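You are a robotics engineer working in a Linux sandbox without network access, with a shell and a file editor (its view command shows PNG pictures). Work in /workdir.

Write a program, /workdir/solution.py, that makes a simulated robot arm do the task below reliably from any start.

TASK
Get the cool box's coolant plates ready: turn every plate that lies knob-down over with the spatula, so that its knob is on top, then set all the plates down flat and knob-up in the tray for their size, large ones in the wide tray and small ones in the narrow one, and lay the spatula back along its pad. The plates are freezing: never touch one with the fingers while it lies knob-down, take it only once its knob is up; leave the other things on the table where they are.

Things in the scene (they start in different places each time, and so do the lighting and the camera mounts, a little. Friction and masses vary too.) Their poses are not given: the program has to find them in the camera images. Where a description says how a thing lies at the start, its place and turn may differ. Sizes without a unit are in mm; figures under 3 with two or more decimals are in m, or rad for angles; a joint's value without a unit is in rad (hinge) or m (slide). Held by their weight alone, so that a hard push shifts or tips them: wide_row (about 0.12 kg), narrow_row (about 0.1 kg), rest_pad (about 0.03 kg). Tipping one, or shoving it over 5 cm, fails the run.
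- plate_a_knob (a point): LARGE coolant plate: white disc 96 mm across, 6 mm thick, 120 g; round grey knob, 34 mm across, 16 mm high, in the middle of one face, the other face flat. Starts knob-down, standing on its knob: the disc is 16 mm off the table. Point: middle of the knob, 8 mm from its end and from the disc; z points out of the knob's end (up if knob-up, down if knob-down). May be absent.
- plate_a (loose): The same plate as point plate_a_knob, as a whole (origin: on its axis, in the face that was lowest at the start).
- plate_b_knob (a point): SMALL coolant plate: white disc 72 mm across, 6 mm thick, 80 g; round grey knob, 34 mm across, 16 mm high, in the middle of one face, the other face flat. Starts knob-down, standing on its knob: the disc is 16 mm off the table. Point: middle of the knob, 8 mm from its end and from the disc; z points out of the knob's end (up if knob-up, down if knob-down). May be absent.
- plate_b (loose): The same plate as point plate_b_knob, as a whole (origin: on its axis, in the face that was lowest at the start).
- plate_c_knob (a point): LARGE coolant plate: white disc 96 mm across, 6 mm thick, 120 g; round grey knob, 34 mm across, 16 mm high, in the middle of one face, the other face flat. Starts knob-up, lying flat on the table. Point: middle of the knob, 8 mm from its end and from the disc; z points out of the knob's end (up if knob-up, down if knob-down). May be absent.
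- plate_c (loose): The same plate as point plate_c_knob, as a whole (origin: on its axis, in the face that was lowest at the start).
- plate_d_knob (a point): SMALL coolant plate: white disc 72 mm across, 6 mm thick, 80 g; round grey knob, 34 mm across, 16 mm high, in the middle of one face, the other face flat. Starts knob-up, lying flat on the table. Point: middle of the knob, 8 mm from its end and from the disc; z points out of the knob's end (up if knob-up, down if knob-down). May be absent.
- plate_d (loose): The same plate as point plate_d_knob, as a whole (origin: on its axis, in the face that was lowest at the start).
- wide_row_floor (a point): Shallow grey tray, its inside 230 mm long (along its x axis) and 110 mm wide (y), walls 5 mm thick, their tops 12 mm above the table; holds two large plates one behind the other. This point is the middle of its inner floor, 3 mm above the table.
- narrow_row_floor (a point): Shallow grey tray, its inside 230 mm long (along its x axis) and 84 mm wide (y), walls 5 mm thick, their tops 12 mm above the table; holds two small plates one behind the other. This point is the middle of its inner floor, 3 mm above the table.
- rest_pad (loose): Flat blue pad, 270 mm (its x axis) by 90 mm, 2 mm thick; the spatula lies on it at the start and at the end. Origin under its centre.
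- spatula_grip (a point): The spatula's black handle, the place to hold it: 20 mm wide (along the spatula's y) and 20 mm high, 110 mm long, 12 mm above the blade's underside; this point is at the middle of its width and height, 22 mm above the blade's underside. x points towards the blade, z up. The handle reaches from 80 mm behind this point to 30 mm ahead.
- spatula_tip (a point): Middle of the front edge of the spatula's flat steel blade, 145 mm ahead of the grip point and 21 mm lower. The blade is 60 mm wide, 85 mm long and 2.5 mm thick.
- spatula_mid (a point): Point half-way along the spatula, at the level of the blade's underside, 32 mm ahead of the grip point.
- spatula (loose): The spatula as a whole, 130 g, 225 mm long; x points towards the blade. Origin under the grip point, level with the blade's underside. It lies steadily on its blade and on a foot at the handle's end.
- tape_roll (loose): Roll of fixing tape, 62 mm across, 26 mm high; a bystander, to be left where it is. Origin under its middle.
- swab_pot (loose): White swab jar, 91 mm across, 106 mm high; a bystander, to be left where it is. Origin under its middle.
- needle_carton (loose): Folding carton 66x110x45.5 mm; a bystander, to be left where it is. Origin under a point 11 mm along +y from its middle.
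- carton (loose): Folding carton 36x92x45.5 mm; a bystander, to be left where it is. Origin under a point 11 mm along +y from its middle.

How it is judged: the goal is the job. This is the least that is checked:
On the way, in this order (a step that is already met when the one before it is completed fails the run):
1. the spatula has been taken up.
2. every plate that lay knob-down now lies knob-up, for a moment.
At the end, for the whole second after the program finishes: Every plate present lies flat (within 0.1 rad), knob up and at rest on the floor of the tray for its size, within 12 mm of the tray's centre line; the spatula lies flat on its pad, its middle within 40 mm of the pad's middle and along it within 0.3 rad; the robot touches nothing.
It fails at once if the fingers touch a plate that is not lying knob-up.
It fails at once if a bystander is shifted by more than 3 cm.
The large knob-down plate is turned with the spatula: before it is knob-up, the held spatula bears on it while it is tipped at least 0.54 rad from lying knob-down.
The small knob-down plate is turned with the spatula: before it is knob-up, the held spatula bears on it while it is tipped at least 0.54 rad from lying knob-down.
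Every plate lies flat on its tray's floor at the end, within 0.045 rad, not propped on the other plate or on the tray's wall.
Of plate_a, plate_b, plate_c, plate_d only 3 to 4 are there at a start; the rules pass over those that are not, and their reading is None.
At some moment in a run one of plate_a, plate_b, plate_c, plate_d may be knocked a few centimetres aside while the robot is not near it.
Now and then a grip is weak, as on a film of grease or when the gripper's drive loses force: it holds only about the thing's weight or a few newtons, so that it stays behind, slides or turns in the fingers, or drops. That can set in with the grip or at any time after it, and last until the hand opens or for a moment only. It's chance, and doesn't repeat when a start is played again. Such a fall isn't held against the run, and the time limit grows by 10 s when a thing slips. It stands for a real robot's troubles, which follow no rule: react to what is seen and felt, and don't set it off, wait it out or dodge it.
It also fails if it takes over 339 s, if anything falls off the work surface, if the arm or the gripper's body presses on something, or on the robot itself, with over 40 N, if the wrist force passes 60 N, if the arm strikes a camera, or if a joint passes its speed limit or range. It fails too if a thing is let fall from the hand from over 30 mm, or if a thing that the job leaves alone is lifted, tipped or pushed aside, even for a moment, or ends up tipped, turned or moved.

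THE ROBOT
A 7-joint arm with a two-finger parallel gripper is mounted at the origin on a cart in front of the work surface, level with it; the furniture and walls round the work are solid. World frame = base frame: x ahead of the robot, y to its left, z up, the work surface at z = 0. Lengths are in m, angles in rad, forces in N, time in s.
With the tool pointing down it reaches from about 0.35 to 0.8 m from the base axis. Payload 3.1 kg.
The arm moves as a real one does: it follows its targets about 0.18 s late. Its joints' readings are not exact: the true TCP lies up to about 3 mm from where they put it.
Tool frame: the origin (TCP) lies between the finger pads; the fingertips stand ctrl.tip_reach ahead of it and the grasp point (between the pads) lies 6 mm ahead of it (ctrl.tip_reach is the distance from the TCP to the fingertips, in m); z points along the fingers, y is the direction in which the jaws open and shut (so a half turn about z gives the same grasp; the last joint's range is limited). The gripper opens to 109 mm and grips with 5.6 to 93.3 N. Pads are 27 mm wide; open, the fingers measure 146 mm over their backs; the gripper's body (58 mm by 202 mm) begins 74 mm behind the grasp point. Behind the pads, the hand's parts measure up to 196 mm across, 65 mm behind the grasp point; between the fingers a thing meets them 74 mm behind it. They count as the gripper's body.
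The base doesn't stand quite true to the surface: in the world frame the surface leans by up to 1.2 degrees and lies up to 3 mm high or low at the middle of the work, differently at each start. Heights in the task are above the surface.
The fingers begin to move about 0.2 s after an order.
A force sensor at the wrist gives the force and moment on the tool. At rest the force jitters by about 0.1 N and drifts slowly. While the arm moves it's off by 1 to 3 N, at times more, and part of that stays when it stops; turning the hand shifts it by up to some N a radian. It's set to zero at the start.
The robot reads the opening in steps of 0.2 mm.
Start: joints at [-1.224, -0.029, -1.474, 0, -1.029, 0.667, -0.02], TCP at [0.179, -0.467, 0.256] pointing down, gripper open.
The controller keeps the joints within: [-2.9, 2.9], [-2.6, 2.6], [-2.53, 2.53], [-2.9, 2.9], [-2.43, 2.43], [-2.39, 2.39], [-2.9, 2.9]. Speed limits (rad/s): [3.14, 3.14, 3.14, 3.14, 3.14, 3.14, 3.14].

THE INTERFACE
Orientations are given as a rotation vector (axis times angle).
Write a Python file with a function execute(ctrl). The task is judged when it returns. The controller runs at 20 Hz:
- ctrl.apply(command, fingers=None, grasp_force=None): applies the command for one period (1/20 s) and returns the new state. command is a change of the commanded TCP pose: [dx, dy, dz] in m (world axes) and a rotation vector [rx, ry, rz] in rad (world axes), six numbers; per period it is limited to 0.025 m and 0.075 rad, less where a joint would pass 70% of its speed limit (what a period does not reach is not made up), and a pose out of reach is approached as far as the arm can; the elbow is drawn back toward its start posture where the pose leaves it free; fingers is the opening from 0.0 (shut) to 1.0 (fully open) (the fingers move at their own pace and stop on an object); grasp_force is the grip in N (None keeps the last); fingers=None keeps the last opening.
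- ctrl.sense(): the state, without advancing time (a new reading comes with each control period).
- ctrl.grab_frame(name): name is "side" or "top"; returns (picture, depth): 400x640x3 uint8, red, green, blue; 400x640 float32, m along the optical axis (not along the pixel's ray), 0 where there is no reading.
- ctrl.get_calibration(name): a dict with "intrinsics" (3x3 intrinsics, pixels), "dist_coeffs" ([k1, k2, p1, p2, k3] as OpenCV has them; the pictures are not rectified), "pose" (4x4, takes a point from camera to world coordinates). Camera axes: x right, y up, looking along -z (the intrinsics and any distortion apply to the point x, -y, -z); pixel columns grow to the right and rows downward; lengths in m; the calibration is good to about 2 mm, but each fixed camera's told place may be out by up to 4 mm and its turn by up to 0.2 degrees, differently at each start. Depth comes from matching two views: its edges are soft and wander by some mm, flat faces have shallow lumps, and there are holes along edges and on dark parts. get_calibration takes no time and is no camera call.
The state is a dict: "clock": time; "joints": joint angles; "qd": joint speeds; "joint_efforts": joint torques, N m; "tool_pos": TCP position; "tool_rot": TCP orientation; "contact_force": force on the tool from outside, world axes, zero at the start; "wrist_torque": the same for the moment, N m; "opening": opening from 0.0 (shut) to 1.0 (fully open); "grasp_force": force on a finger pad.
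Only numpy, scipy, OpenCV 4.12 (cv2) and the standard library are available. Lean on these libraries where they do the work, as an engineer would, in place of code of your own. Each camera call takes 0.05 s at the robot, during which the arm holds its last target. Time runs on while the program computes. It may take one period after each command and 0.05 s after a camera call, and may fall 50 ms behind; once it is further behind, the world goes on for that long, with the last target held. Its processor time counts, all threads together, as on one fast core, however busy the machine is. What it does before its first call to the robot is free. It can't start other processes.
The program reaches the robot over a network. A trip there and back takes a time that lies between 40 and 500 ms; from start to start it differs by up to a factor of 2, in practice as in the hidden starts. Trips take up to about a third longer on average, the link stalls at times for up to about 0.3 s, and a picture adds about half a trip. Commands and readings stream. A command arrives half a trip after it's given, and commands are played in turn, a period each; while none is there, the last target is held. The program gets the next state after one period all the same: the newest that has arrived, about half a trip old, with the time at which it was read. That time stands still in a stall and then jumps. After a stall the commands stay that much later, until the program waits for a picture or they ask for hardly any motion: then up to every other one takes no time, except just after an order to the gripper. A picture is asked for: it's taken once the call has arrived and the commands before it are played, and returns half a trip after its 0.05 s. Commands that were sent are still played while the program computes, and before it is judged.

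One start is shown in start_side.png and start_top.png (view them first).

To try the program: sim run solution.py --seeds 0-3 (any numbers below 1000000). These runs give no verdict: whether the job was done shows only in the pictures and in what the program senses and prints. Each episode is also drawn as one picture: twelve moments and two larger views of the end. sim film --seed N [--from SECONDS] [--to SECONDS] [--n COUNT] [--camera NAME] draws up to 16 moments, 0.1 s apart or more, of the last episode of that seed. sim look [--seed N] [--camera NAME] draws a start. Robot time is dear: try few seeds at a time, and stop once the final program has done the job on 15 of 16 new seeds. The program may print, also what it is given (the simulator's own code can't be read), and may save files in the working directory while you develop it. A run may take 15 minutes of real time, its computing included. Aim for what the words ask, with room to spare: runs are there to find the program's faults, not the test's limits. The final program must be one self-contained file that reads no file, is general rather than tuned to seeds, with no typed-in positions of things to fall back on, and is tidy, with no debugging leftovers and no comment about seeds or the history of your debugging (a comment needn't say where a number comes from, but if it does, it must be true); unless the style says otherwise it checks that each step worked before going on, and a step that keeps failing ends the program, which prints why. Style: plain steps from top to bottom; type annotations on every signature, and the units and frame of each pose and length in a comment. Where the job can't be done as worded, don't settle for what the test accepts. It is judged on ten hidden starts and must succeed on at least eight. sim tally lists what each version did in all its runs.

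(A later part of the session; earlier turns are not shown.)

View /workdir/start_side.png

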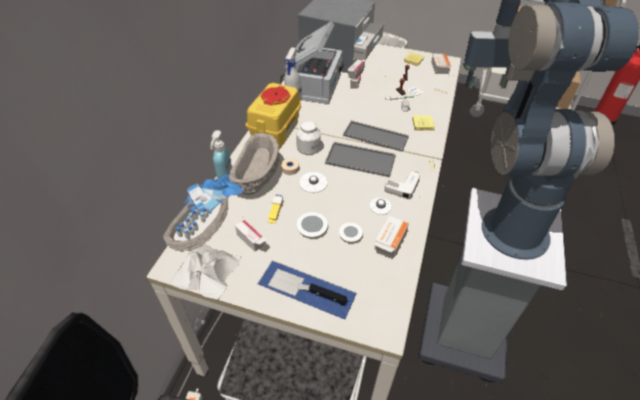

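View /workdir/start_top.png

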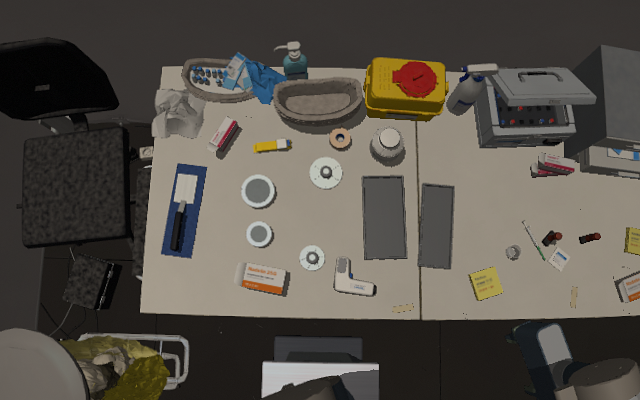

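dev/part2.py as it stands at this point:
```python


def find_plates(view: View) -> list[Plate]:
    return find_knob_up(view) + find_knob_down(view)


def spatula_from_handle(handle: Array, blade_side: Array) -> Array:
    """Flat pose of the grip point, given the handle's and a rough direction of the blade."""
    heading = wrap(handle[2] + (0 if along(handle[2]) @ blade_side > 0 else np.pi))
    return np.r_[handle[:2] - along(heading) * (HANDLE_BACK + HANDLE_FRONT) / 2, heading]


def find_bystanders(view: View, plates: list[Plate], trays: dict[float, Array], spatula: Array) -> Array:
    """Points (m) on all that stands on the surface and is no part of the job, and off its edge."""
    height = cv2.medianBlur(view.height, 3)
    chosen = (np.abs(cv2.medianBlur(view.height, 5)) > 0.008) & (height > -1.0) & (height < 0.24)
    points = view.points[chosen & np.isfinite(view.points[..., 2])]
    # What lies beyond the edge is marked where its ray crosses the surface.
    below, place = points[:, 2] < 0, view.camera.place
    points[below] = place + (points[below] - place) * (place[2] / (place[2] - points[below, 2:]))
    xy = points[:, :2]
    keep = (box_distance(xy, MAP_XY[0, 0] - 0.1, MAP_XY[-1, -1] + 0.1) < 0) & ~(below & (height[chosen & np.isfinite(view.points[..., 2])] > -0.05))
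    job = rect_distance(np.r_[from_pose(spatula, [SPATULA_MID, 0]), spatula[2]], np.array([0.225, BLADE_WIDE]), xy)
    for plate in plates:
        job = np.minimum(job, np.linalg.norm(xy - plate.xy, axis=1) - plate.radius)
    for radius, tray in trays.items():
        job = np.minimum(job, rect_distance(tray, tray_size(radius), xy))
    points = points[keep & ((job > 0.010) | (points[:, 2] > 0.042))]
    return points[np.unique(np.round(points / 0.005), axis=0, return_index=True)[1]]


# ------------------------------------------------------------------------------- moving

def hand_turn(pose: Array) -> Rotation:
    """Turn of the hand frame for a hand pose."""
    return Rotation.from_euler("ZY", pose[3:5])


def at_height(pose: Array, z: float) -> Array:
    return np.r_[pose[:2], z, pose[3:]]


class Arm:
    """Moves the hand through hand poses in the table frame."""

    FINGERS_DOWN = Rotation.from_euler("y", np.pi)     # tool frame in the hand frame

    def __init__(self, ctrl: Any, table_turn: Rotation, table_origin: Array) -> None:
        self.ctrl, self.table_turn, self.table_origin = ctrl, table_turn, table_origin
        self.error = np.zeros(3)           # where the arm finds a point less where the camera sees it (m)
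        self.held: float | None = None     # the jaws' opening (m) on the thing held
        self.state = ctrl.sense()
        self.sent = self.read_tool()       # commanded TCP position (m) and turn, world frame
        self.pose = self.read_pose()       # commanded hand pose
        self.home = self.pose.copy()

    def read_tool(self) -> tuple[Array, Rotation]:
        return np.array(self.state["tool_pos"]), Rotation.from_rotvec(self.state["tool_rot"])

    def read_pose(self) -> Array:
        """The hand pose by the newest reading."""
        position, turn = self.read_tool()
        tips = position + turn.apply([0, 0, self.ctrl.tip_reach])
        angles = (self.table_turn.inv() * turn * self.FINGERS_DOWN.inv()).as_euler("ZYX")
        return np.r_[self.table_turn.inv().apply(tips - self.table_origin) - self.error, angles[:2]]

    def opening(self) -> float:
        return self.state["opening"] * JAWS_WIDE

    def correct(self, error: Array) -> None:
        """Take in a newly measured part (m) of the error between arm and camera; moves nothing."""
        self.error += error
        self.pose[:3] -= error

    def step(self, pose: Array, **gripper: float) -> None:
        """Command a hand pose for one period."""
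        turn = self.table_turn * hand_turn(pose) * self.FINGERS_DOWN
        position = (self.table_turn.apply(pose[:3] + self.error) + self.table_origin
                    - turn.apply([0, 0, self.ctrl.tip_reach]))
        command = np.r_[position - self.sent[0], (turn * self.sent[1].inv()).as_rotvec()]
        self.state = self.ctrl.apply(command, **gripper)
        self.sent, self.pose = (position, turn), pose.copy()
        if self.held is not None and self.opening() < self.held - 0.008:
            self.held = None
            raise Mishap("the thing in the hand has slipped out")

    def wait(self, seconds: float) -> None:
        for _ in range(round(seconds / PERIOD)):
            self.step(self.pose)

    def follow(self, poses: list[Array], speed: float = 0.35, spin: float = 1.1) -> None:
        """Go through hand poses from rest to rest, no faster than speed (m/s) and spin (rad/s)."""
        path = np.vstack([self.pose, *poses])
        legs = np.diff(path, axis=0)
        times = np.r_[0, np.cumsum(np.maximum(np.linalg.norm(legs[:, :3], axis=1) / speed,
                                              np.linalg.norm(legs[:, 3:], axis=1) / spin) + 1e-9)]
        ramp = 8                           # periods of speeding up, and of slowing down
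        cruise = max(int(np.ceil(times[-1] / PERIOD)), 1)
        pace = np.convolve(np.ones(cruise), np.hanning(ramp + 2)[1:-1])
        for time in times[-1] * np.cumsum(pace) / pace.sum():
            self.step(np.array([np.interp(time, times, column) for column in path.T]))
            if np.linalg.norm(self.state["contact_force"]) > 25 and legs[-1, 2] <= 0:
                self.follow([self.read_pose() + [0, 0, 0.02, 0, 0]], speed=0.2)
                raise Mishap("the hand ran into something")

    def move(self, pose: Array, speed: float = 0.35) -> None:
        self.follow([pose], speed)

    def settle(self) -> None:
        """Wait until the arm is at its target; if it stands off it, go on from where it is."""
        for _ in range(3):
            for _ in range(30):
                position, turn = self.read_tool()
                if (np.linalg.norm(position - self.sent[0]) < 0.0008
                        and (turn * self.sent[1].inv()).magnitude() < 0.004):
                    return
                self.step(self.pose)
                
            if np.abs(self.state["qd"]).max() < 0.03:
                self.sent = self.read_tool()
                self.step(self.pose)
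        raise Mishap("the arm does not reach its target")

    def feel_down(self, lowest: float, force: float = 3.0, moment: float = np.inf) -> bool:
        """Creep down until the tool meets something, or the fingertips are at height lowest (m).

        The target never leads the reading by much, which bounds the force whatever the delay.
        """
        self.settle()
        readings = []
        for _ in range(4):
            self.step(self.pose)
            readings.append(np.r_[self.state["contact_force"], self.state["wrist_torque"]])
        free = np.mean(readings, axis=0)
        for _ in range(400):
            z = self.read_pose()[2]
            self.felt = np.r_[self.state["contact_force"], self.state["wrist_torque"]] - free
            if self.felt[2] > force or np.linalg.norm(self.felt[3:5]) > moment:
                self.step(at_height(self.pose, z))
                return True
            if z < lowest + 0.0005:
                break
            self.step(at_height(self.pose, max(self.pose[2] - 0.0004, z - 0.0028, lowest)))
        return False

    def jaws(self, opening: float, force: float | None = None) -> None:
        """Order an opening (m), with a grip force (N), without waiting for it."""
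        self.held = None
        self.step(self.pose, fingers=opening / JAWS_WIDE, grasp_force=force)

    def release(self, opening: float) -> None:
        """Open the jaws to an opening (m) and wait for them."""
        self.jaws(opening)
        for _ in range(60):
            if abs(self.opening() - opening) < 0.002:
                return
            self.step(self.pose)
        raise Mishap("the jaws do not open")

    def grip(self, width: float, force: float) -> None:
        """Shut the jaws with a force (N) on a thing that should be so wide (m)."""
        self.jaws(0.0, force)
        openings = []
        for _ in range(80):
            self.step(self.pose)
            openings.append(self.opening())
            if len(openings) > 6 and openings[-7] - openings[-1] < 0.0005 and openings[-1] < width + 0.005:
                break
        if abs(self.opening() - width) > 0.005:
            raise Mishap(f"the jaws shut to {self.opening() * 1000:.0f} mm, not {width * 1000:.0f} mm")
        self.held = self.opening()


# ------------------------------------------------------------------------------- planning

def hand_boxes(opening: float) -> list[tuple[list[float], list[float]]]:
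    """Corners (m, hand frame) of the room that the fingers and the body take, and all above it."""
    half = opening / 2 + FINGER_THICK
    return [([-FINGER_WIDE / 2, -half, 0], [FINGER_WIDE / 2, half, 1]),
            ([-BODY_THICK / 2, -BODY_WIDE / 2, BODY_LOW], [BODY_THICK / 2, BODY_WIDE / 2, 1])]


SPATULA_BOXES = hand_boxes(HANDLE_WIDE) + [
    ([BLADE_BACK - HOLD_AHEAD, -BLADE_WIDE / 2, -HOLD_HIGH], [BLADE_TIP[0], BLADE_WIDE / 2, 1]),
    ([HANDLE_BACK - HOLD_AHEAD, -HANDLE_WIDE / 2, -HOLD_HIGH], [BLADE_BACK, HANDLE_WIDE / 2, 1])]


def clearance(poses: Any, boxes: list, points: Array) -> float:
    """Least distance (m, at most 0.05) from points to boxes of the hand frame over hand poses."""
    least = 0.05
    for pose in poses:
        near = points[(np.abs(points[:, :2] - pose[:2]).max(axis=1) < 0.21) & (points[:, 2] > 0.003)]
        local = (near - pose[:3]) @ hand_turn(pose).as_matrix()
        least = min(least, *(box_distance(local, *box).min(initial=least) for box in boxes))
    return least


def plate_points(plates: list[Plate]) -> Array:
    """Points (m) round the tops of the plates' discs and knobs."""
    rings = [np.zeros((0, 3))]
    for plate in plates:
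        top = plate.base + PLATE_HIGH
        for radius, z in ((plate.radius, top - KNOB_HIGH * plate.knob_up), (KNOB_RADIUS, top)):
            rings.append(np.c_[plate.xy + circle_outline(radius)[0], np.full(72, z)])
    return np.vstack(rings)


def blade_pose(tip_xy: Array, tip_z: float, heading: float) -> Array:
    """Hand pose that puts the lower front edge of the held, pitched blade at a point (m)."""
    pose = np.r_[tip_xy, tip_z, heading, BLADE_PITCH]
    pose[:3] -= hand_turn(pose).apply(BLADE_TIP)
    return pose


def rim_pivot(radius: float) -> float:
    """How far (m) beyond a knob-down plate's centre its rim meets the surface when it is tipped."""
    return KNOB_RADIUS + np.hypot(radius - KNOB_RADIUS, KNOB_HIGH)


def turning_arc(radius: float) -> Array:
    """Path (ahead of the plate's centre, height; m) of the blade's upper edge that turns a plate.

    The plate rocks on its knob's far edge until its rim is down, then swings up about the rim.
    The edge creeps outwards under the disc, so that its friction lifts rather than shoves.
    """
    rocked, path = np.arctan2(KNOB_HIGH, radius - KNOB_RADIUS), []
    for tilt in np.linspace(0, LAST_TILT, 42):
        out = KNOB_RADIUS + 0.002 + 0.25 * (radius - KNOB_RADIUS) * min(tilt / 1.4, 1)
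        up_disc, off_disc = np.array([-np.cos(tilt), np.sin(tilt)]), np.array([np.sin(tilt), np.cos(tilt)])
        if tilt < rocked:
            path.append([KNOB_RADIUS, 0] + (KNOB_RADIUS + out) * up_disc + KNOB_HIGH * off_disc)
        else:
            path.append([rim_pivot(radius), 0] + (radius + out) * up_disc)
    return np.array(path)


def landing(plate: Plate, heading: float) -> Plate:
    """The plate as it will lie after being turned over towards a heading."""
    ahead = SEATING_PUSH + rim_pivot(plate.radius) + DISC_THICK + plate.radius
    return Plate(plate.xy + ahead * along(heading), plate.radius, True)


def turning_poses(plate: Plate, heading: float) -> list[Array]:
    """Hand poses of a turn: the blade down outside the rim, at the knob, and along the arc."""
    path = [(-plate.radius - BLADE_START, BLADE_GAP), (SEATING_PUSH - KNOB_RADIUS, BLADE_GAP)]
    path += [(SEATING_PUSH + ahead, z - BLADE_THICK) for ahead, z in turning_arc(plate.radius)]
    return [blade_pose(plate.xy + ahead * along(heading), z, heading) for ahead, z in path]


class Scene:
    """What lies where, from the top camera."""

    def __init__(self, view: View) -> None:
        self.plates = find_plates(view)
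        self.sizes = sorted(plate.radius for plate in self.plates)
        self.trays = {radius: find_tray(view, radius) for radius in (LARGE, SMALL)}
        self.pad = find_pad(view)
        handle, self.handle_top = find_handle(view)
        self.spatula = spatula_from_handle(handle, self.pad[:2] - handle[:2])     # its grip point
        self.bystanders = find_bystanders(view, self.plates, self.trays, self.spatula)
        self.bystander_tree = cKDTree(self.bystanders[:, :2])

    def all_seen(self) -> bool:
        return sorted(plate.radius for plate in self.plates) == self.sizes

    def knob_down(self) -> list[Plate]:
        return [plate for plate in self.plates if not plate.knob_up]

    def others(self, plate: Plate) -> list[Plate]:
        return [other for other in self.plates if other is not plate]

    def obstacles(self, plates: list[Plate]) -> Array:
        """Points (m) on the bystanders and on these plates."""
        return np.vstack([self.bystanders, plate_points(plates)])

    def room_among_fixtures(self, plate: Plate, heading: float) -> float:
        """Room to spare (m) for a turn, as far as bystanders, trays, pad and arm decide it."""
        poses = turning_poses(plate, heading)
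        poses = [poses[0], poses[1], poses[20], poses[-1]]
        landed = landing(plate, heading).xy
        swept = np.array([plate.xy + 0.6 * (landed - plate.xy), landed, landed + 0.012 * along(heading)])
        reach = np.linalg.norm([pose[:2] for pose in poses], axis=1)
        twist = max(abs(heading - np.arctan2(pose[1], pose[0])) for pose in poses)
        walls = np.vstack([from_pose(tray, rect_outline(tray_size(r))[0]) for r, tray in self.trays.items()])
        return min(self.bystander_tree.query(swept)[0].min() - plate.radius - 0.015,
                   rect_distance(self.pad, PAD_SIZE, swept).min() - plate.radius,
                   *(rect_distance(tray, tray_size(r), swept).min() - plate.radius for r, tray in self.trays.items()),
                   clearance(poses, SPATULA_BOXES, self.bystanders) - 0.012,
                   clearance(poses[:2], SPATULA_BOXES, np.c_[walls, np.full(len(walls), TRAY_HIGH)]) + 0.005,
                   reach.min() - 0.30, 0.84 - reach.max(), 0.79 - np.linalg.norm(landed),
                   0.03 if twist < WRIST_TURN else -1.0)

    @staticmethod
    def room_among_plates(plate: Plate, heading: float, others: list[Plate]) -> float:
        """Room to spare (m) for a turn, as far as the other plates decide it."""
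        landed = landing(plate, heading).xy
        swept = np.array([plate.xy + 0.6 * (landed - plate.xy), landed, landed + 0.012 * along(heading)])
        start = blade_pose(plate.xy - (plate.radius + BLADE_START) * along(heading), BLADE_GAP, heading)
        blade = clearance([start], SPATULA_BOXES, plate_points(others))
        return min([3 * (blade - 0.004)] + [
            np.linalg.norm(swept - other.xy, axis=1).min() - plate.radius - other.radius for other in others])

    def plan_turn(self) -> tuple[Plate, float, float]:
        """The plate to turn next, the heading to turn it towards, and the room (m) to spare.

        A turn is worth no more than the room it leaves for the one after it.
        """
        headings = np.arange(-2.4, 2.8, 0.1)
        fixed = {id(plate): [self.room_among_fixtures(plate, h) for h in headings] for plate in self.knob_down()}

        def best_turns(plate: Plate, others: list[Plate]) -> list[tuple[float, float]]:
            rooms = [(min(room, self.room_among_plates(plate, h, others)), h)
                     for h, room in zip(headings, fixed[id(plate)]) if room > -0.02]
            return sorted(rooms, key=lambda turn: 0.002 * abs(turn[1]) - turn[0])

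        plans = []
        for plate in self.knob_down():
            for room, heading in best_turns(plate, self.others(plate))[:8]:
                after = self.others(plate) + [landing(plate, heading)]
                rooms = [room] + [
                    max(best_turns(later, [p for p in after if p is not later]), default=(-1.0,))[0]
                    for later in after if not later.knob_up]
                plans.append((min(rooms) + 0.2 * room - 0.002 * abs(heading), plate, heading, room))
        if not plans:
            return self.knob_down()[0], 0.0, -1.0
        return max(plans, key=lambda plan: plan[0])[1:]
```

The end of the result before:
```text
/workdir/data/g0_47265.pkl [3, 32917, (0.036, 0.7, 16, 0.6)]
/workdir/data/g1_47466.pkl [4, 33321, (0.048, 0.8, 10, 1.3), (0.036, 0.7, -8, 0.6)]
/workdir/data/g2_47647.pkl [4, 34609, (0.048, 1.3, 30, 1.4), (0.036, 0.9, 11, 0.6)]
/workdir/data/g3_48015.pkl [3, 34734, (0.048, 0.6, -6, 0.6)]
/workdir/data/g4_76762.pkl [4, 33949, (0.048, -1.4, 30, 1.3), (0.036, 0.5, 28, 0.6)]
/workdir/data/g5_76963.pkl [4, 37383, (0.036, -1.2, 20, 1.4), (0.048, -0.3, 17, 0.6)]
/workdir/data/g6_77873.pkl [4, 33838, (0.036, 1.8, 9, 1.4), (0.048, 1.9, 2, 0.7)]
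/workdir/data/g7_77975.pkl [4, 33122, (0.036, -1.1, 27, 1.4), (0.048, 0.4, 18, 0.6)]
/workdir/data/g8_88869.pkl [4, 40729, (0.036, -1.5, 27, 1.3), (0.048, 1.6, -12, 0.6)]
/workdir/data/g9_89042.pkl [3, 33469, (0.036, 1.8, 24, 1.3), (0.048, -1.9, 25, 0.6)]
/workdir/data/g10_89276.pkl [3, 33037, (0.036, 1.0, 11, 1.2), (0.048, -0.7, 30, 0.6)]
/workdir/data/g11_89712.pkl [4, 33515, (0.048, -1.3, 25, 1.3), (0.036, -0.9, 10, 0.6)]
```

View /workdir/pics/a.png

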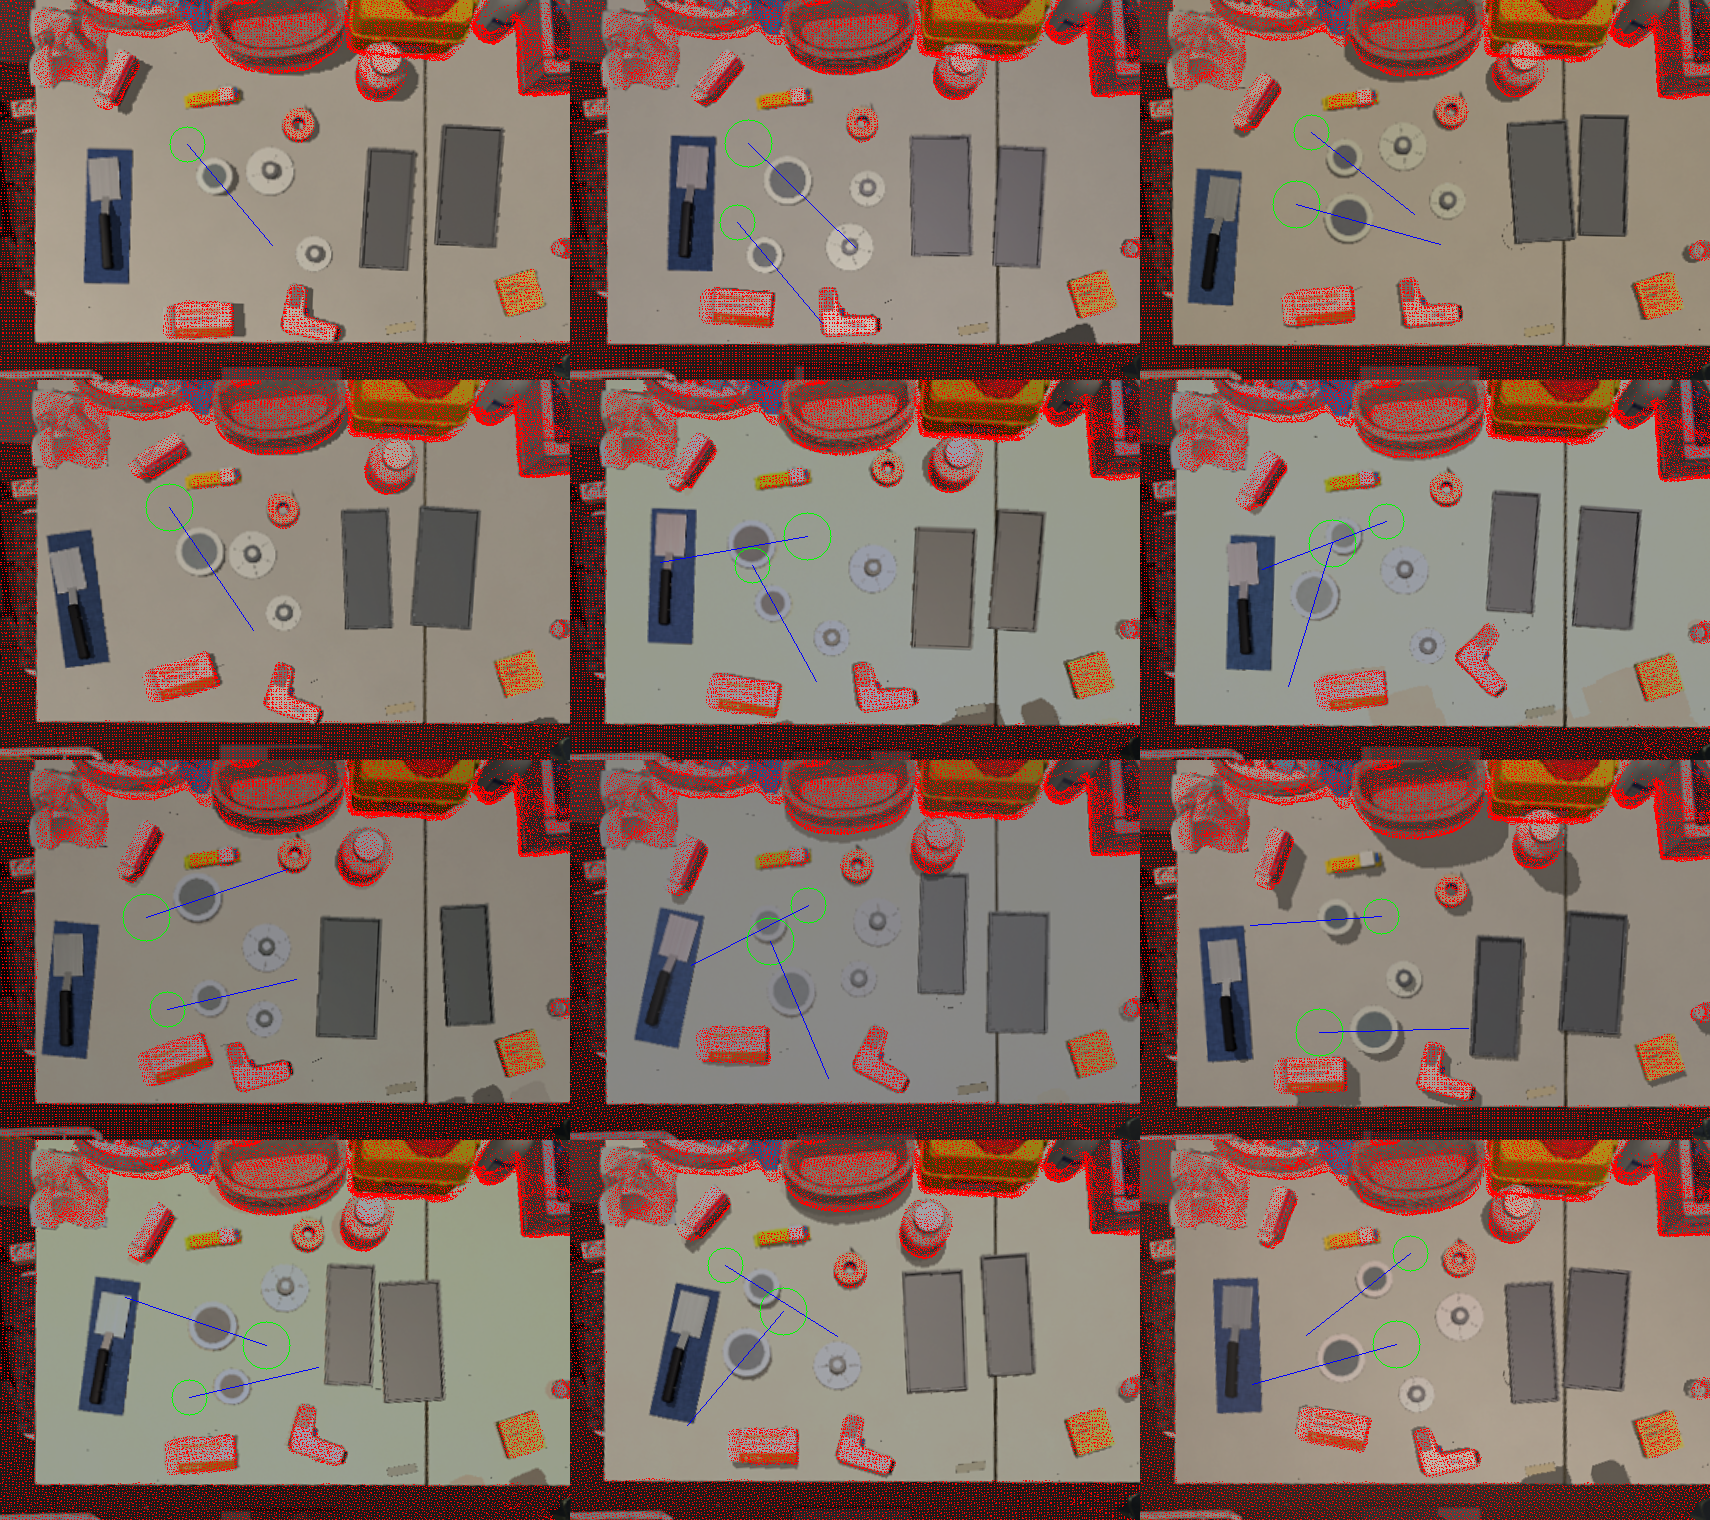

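```bash
cd /workdir; python3 - <<'E'
s=open('dev/part2.py').read()
a=s.index("    height = cv2.medianBlur(view.height, 3)"); b=s.index("    job = rect_distance(np.r_[from_pose")
s=s[:a]+'''    height, place = cv2.medianBlur(view.height, 5), view.camera.place
    seen = np.isfinite(view.points[..., 2])
    # What lies beyond the edge is marked where its ray crosses the surface.
    beyond = view.points[seen & (height < -0.05)]
    points = np.vstack([view.points[seen & (height > 0.008)],
                        place + (beyond - place) * place[2] / (place[2] - beyond[:, 2:])])
    xy = points[:, :2]
    on_arm = (points[:, 2] > 0.2) & (np.linalg.norm(xy, axis=1) < 0.7)
    keep = (box_distance(xy, MAP_XY[0, 0], MAP_XY[-1, -1]) < 0.03) & ~on_arm
'''+s[b:]
s=s.replace("reach.min() - 0.30, 0.84 - reach.max(), 0.79 - np.linalg.norm(landed),","0.3 * (reach.min() - 0.24), 0.5 * (0.86 - reach.max()), 0.80 - np.linalg.norm(landed),")
s=s.replace("                self.step(self.pose)\n                \n","                self.step(self.pose)\n")
open('dev/part2.py','w').write(s)
E
cat > dev/part3.py <<'E'

    def hand_heading(self, xy: Array, z: float, plates: list[Plate], wanted: float, now: float) -> float:
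        """A heading near the wanted one (either way round) for an open hand at a knob at xy (m)."""
        obstacles, boxes = self.obstacles(plates), hand_boxes(KNOB_OPENING)
        obstacles = obstacles[(np.linalg.norm(obstacles[:, :2] - xy, axis=1) < 0.15) & (obstacles[:, 2] > z)]
        headings = wanted + np.pi / 12 * np.arange(-24, 25)
        headings = headings[np.abs(headings - np.arctan2(xy[1], xy[0])) < WRIST_TURN]
        return min(headings, key=lambda h: abs(wrap(h - wanted, np.pi)) + 0.05 * abs(h - now) - 200 * min(
            clearance([np.r_[xy, z, h, 0]], boxes, obstacles), 0.02))

    def in_tray(self, plate: Plate, spare: float) -> bool:
        """Whether the plate lies flat in its tray, clear by spare (m) of walls and other plates."""
        slack = np.array([TRAY_LONG, TRAY_WIDE[plate.radius]]) / 2 - plate.radius
        gaps = [np.linalg.norm(other.xy - plate.xy) - other.radius - plate.radius for other in self.others(plate)]
        return bool(plate.knob_up and plate.tilt < 0.12 and plate.base < TRAY_FLOOR + 0.005
                    and (slack - np.abs(into_pose(self.trays[plate.radius], plate.xy))).min() > spare
                    and min(gaps, default=1.0) > spare)

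    def free_slot(self, plate: Plate) -> tuple[Array, float]:
        """Where (m) in its tray the plate is to go, and the gap (m) that it has there."""
        tray, reach = self.trays[plate.radius], TRAY_LONG / 2 - plate.radius
        offsets = np.arange(-reach, reach, 0.001)
        spots = from_pose(tray, np.c_[offsets, 0 * offsets])
        gaps = reach - np.abs(offsets)
        for other in self.others(plate):
            gaps = np.minimum(gaps, np.linalg.norm(spots - other.xy, axis=1) - other.radius - plate.radius)
        # Half of the tray is one plate's; the half nearer the robot is filled first.
        share = (TRAY_LONG - 4 * plate.radius) / 6 + plate.radius
        off_slot = np.abs(np.abs(offsets) - share) + 0.01 * np.linalg.norm(spots, axis=1)
        best = np.argmax(np.minimum(gaps, 0.012) - 0.1 * off_slot)
        return spots[best], float(gaps[best])


# ------------------------------------------------------------------------------- the steps

class Job:
    """The robot, its cameras and the scene, with the steps of the job."""

    def __init__(self, ctrl: Any) -> None:
        self.top, self.side = Camera(ctrl, "top"), Camera(ctrl, "side")
        colour, depth = self.top.grab(4)
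        self.arm = Arm(ctrl, *self.top.level(depth))
        self.scene = Scene(View(self.top, colour, depth))
        colour, depth = self.side.grab(2)
        self.side.level(depth)
        self.align_side_camera(View(self.side, colour, depth))
        self.has_spatula = False

    def align_side_camera(self, view: View) -> None:
        """Shift the side camera so that it sees the knobs where the top camera does."""
        knobs = np.array([MAP_XY[cell] for cell in peaks(knob_score(view), 0.005)]).reshape(-1, 2)
        shifts = [shift for plate in self.scene.plates if plate.knob_up
                  for shift in plate.xy - knobs if np.linalg.norm(shift) < 0.025]
        if shifts:
            self.side.place[:2] += np.mean(shifts, axis=0)
            self.side.lookups.clear()

    def travel(self, goal: Array, high: float, boxes: list) -> None:
        """Go up, then across to above a hand pose, at height high (m) or more if things are in the way."""
        arm, obstacles = self.arm, self.scene.obstacles(self.scene.plates)
        for z in high + np.arange(0, 0.16, 0.03):
            start, end = at_height(arm.pose, max(z, arm.pose[2])), at_height(goal, max(z, goal[2]))
            if clearance(np.linspace(start, end, 12), boxes, obstacles) > 0.012:
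                break
        if start[2] > arm.pose[2] + 0.001:
            arm.move(start, 0.2)
        arm.move(end)

    def look(self) -> None:
        """Take the arm out of the top camera's way and find the things again."""
        arm, scene = self.arm, self.scene
        if self.has_spatula:
            self.travel(SPATULA_LOOKOUT, 0.09, SPATULA_BOXES)
        else:
            self.travel(arm.home, TRAVEL_HIGH, hand_boxes(KNOB_OPENING))
        arm.wait(0.2)
        for frames in (2, 4):
            view = View(self.top, *self.top.grab(frames))
            scene.plates = find_plates(view)
            if scene.all_seen():
                break
        if not self.has_spatula:
            scene.trays = {radius: find_tray(view, radius) for radius in scene.trays}
            scene.pad = find_pad(view)
            handle, scene.handle_top = find_handle(view)
            scene.spatula = spatula_from_handle(handle, along(scene.spatula[2]))
        self.view = view

    def take_spatula(self) -> None:
        """Straddle the handle, find the height by touch, and grip it."""
        arm, scene = self.arm, self.scene
        xy = from_pose(scene.spatula, [HOLD_AHEAD, 0])
        ground = PAD_THICK * (rect_distance(scene.pad, PAD_SIZE, xy) < 0.02)
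        grasp = np.r_[xy, ground + HOLD_HIGH, scene.spatula[2], 0]
        arm.jaws(HANDLE_OPENING)
        self.travel(grasp, TRAVEL_HIGH, hand_boxes(HANDLE_OPENING))
        arm.settle()
        arm.move(at_height(grasp, 0.05), 0.2)
        arm.move(at_height(grasp, ground + 0.010), 0.08)
        if not arm.feel_down(ground - 0.012):
            raise Mishap("nothing is felt beside the spatula")
        arm.correct(np.array([0, 0, arm.pose[2] - ground]))
        arm.move(grasp, 0.05)
        arm.settle()
        arm.grip(HANDLE_WIDE, HANDLE_FORCE)
        self.has_spatula = True
        arm.move(at_height(grasp, 0.04), 0.08)

    def turn_plate(self, plate: Plate, heading: float) -> None:
        """Slide the blade under the rim up to the knob, then lift the plate up and over."""
        arm = self.arm
        start, seated, *arc = turning_poses(plate, heading)
        self.travel(start, start[2] + 0.055, SPATULA_BOXES)
        arm.move(at_height(start, start[2] + 0.005), 0.1)
        if not arm.feel_down(start[2] - BLADE_GAP - 0.008, moment=0.12):
            raise Mishap("the blade does not meet the surface")
        rise = np.array([0, 0, arm.pose[2] - start[2] + BLADE_GAP, 0, 0])
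        LOG('tip touch',rise[2]*1e3,arm.felt)
        arm.move(start + rise, 0.05)
        arm.move(seated + rise, 0.04)
        LOG('seated')
        arm.follow([pose + rise for pose in arc], speed=0.06)
        LOG('arc done')
        arm.wait(0.3)

    def lay_spatula(self) -> None:
        """Lay the spatula along the middle of the pad and let go."""
        arm, pad = self.arm, self.scene.pad
        xy = from_pose(pad, [HOLD_AHEAD - SPATULA_MID, 0])
        rest = np.r_[xy, PAD_THICK + HOLD_HIGH, pad[2], 0]
        self.travel(rest, 0.06, SPATULA_BOXES)
        arm.move(at_height(rest, rest[2] + 0.010), 0.08)
        arm.feel_down(rest[2] - 0.005, force=6.0)
        LOG('spatula down',(arm.pose[2]-rest[2])*1e3,arm.felt)
        arm.release(HANDLE_OPENING)
        self.has_spatula = False
        self.scene.spatula = np.r_[from_pose(pad, [-SPATULA_MID, 0]), pad[2]]

    def lower_to_knob(self, plate: Plate, heading: float) -> None:
        """Bring the open fingers down either side of the knob, to just above the disc."""
        arm, face = self.arm, plate.base + DISC_THICK
        grasp = np.r_[plate.xy, face + KNOB_GAP, heading, 0]
        arm.jaws(KNOB_OPENING)
        self.travel(grasp, TRAVEL_HIGH, hand_boxes(KNOB_OPENING))
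        arm.wait(0.1)
        score = knob_score(View(self.side, *self.side.grab(1)))
        near = np.linalg.norm(MAP_XY - plate.xy, axis=-1) < 0.009
        LOG('side knob',score[near].max(),MAP_XY[near][score[near].argmax()]-plate.xy)
        if score[near].max() < 0.004:
            raise Mishap("the plate is no longer where it was seen")
        arm.move(at_height(grasp, face + 0.006 + plate.tilt * 0.03), 0.12)
        if not arm.feel_down(face - 0.008):
            raise Mishap("the plate's disc is not felt")
        LOG('disc touch',(arm.pose[2]-face)*1e3,plate.base)
        arm.move(at_height(grasp, arm.pose[2] + KNOB_GAP), 0.05)

    def measure_camera_error(self) -> None:
        """Centre a plate between the jaws both ways, and see where the camera then puts it."""
        arm, scene = self.arm, self.scene
        plate = max((p for p in scene.plates if p.knob_up), key=lambda p: clearance(
            [np.r_[p.xy, 0.008, h, 0] for h in (0, -0.8, -1.6)], hand_boxes(KNOB_OPENING),
            scene.obstacles(scene.others(p))) - 0.02 * np.linalg.norm(p.xy - scene.trays[p.radius][:2]))
        self.lower_to_knob(plate, -np.pi / 2)
        for heading in (-np.pi / 2, 0.0):
            arm.move(np.r_[arm.pose[:3], heading, 0])
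            arm.grip(2 * KNOB_RADIUS, KNOB_FORCE)
            arm.release(KNOB_OPENING)
        self.look()
        error = min((plate.xy - p.xy for p in scene.plates), key=np.linalg.norm)
        LOG('camera error',error*1e3)
        if np.linalg.norm(error) > 0.015:
            raise Mishap("the plate is not where the jaws left it")
        arm.correct(np.r_[error, 0])

    def stow_plate(self, plate: Plate) -> None:
        """Take a plate by its knob and set it down in its tray."""
        arm, scene = self.arm, self.scene
        tray, (slot, _) = scene.trays[plate.radius], scene.free_slot(plate)
        grip_z = DISC_THICK + KNOB_GAP
        setting = scene.hand_heading(slot, TRAY_FLOOR + grip_z, scene.others(plate), tray[2] - np.pi / 2, arm.pose[3])
        self.lower_to_knob(plate, scene.hand_heading(plate.xy, grip_z, scene.others(plate), setting, setting))
        arm.grip(2 * KNOB_RADIUS, KNOB_FORCE)
        rest = np.r_[slot, TRAY_FLOOR + grip_z, setting, 0]
        arm.move(at_height(arm.pose, 0.040 + grip_z), 0.1)
        arm.move(at_height(rest, arm.pose[2]), 0.25)
        arm.move(at_height(rest, TRAY_HIGH + grip_z + 0.004), 0.08)
        arm.feel_down(rest[2] - 0.007)
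        LOG('plate down',(arm.pose[2]-rest[2])*1e3,arm.felt)
        arm.release(2 * KNOB_RADIUS + 0.012)


def execute(ctrl: Any) -> None:
    job = Job(ctrl); scene=job.scene
    LOG.job=job
    LOG('plates',scene.plates)
    job.take_spatula()
    LOG('zerr',job.arm.error)
    for i in range(3):
        job.look()
        LOG('plates',scene.plates)
        if not scene.knob_down(): break
        p,h,r=scene.plan_turn(); LOG('plan',p,h,r,landing(p,h).xy)
        job.turn_plate(p,h)
    job.lay_spatula(); job.look()
    LOG('spatula',into_pose(scene.pad,from_pose(scene.spatula,[SPATULA_MID,0]))*1e3,scene.spatula[2]-scene.pad[2])
    job.measure_camera_error()
    for i in range(5):
        todo=[p for p in scene.plates if p.knob_up and not scene.in_tray(p,0.0015)]
        if not todo: break
        LOG('slot',into_pose(scene.trays[todo[0].radius],scene.free_slot(todo[0])[0])*1e3)
        job.stow_plate(todo[0]); job.look()
        LOG('in trays',[(p.radius,(into_pose(scene.trays[p.radius],p.xy)*1e3).round(1),round(p.base,4),round(p.tilt,3)) for p in scene.plates], scene.trays)

np.set_printoptions(suppress=True,linewidth=250,precision=4,legacy='1.25')
def LOG(*a): print('%.1f'%LOG.job.arm.state['clock'],*a)
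E
cat dev/part1.py dev/part2.py dev/part3.py > dev/run.py; time sim run dev/run.py --seeds 1
```

```text
seed 1: ran (144.47 s, 6.77 s of it while the program computed)
  peaks (forces smoothed over 0.04 s; joint_speed as a share of its limit): {'wrist_N': 16.51, 'joint_speed': 0.47}
  printed:
    1.0 plates [Plate(xy=array([0.6667, 0.0526]), radius=0.048, knob_up=True, base=0.000586027846279898, tilt=0.01361469202433811), Plate(xy=array([ 0.5581, -0.0369]), radius=0.036, knob_up=True, base=-0.0004222511505897787, tilt=0.017531571923359007), Plate(xy=array([0.5213, 0.1599]), radius=0.048, knob_up=False, base=0.0, tilt=0.0), Plate(xy=array([0.6406, 0.168 ]), radius=0.036, knob_up=False, base=0.0, tilt=0.0)]
    14.0 zerr [0.     0.     0.0009]
    15.4 plates [Plate(xy=array([0.6667, 0.0526]), radius=0.048, knob_up=True, base=0.0003515550102151585, tilt=0.02459127752078572), Plate(xy=array([ 0.5581, -0.0369]), radius=0.036, knob_up=True, base=-8.790384121756898e-05, tilt=0.017260417749105507), Plate(xy=array([0.5213, 0.1599]), radius=0.048, knob_up=False, base=0.0, tilt=0.0), Plate(xy=array([0.6406, 0.1679]), radius=0.036, knob_up=False, base=0.0, tilt=0.0)]
    15.4 plan Plate(xy=array([0.5213, 0.1599]), radius=0.048, knob_up=False, base=0.0, tilt=0.0) 1.3000000000000034 0.03 [0.551  0.2667]
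    22.2 tip touch 0.2661479851615075 [-0.6279 -0.5783  4.0031  0.0005  0.1601  0.0078]
    24.3 seated
    27.1 arc done
    29.2 plates [Plate(xy=array([0.6668, 0.0526]), radius=0.048, knob_up=True, base=0.0001123009581356256, tilt=0.015107613054976857), Plate(xy=array([0.556 , 0.2775]), radius=0.048, knob_up=True, base=0.00022717209926266697, tilt=0.02462967538311928), Plate(xy=array([ 0.5581, -0.0369]), radius=0.036, knob_up=True, base=-0.00012087774275008987, tilt=0.021211836347942735), Plate(xy=array([0.6406, 0.168 ]), radius=0.036, knob_up=False, base=0.0, tilt=0.0)]
    29.2 plan Plate(xy=array([0.6406, 0.168 ]), radius=0.036, knob_up=False, base=0.0, tilt=0.0) 1.000000000000003 0.012096655506915048 [0.6886 0.2427]
    35.4 tip touch 0.05030821629171088 [-0.5365 -0.4893  3.5107 -0.0712  0.131   0.0058]
    37.2 seated
    39.5 arc done
    41.4 plates [Plate(xy=array([0.6856, 0.2526]), radius=0.036, knob_up=True, base=-0.0011916612658856643, tilt=0.023775608021921316), Plate(xy=array([0.6381, 0.0959]), radius=0.048, knob_up=True, base=-0.00010675424691622588, tilt=0.00814721217504222), Plate(xy=array([0.556 , 0.2775]), radius=0.048, knob_up=True, base=0.00011592699969482142, tilt=0.04030858487302812), Plate(xy=array([ 0.5581, -0.0369]), radius=0.036, knob_up=True, base=-0.0005677125775815804, tilt=0.008483041550791976)]
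    45.8 spatula down -0.20148185348484865 [-0.8056 -0.8713  6.7909 -0.2148  0.5282  0.0428]
    50.7 spatula [0.8033 5.6174] -0.011874238410360408
    54.1 side knob 0.0123408465 [0.0019 0.0009]
    57.7 disc touch 0.5369974589372467 -0.00015324860537010553
    66.4 camera error [ 1.7351 -5.5683]
    66.4 slot [-54.  -0.]
    70.2 side knob 0.010525671 [-0.0062  0.0021]
    74.3 disc touch 0.7540664823137899 -0.00018922887718061335
    81.4 plate down 0.7276207524797191 [-0.7254  0.028   4.3302  0.0981  0.2793 -0.0124]
    84.7 in trays [(0.048, array([-53.9,  -0.5]), 0.0016, 0.02), (0.036, array([ 66.3, 602.8]), -0.0007, 0.02), (0.048, array([ -7., 503.]), -0.0, 0.024), (0.036, array([-57.9, 316.7]), -0.0003, 0.031)] {0.048: array([ 0.5969, -0.2241,  0.0678]), 0.036: array([ 0.6087, -0.3489, -0.0175])}
    84.7 slot [-50.   0.]
    88.9 side knob 0.014675473 [-0.0056 -0.0067]
    92.8 disc touch 0.2803486566761819 -0.0006518691104520922
    101.3 plate down -0.1841974546068527 [-0.6085  1.1233  5.2082  0.1618  0.303  -0.0182]
    104.6 in trays [(0.036, array([-49.9,  -0.1]), 0.0036, 0.077), (0.048, array([-53.7,  -0.8]), 0.0012, 0.001), (0.036, array([-57.7, 316.6]), -0.0006, 0.033), (0.048, array([ -6.8, 503.3]), -0.0003, 0.027)] {0.048: array([ 0.5969, -0.2241,  0.0678]), 0.036: array([ 0.6086, -0.3489, -0.0172])}
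    104.6 slot [50. -0.]
    108.0 side knob 0.013799784 [0.0016 0.0013]
    111.7 disc touch 0.7976907284768779 -0.0005927947124733596
    118.9 plate down 0.21629874180694245 [-0.16   -0.0882  3.3345  0.0221  0.1365  0.0109]
    122.4 in trays [(0.036, array([-49.7,  -0.6]), 0.0029, 0.045), (0.048, array([-53.8,  -0.6]), 0.0018, 0.024), (0.048, array([ -6.9, 503.1]), 0.0001, 0.024), (0.036, array([50. , -1.3]), 0.0018, 0.065)] {0.048: array([ 0.5969, -0.2241,  0.0679]), 0.036: array([ 0.6087, -0.3489, -0.0173])}
    122.4 slot [55. -0.]
    126.4 side knob 0.013283011 [ 0.0002 -0.0013]
    130.3 disc touch 0.1930223081391463 0.00014371330251857894
    138.3 plate down 0.9224009820518985 [-0.2055  0.7481  3.7831  0.0802  0.3166 -0.0092]
    141.9 in trays [(0.036, array([-49.9,  -0.2]), 0.0028, 0.028), (0.048, array([-53.9,  -0.6]), 0.0014, 0.009), (0.036, array([49.6, -0.8]), 0.0019, 0.079), (0.048, array([54.8, -0.9]), 0.0025, 0.025)] {0.048: array([ 0.5969, -0.2241,  0.0688]), 0.036: array([ 0.6087, -0.3489, -0.0175])}
seed 1 drawn, picture: /workdir/pics/film_14_1.png
1 run

real	2m59.451s
user	0m0.025s
sys	0m0.008s
```

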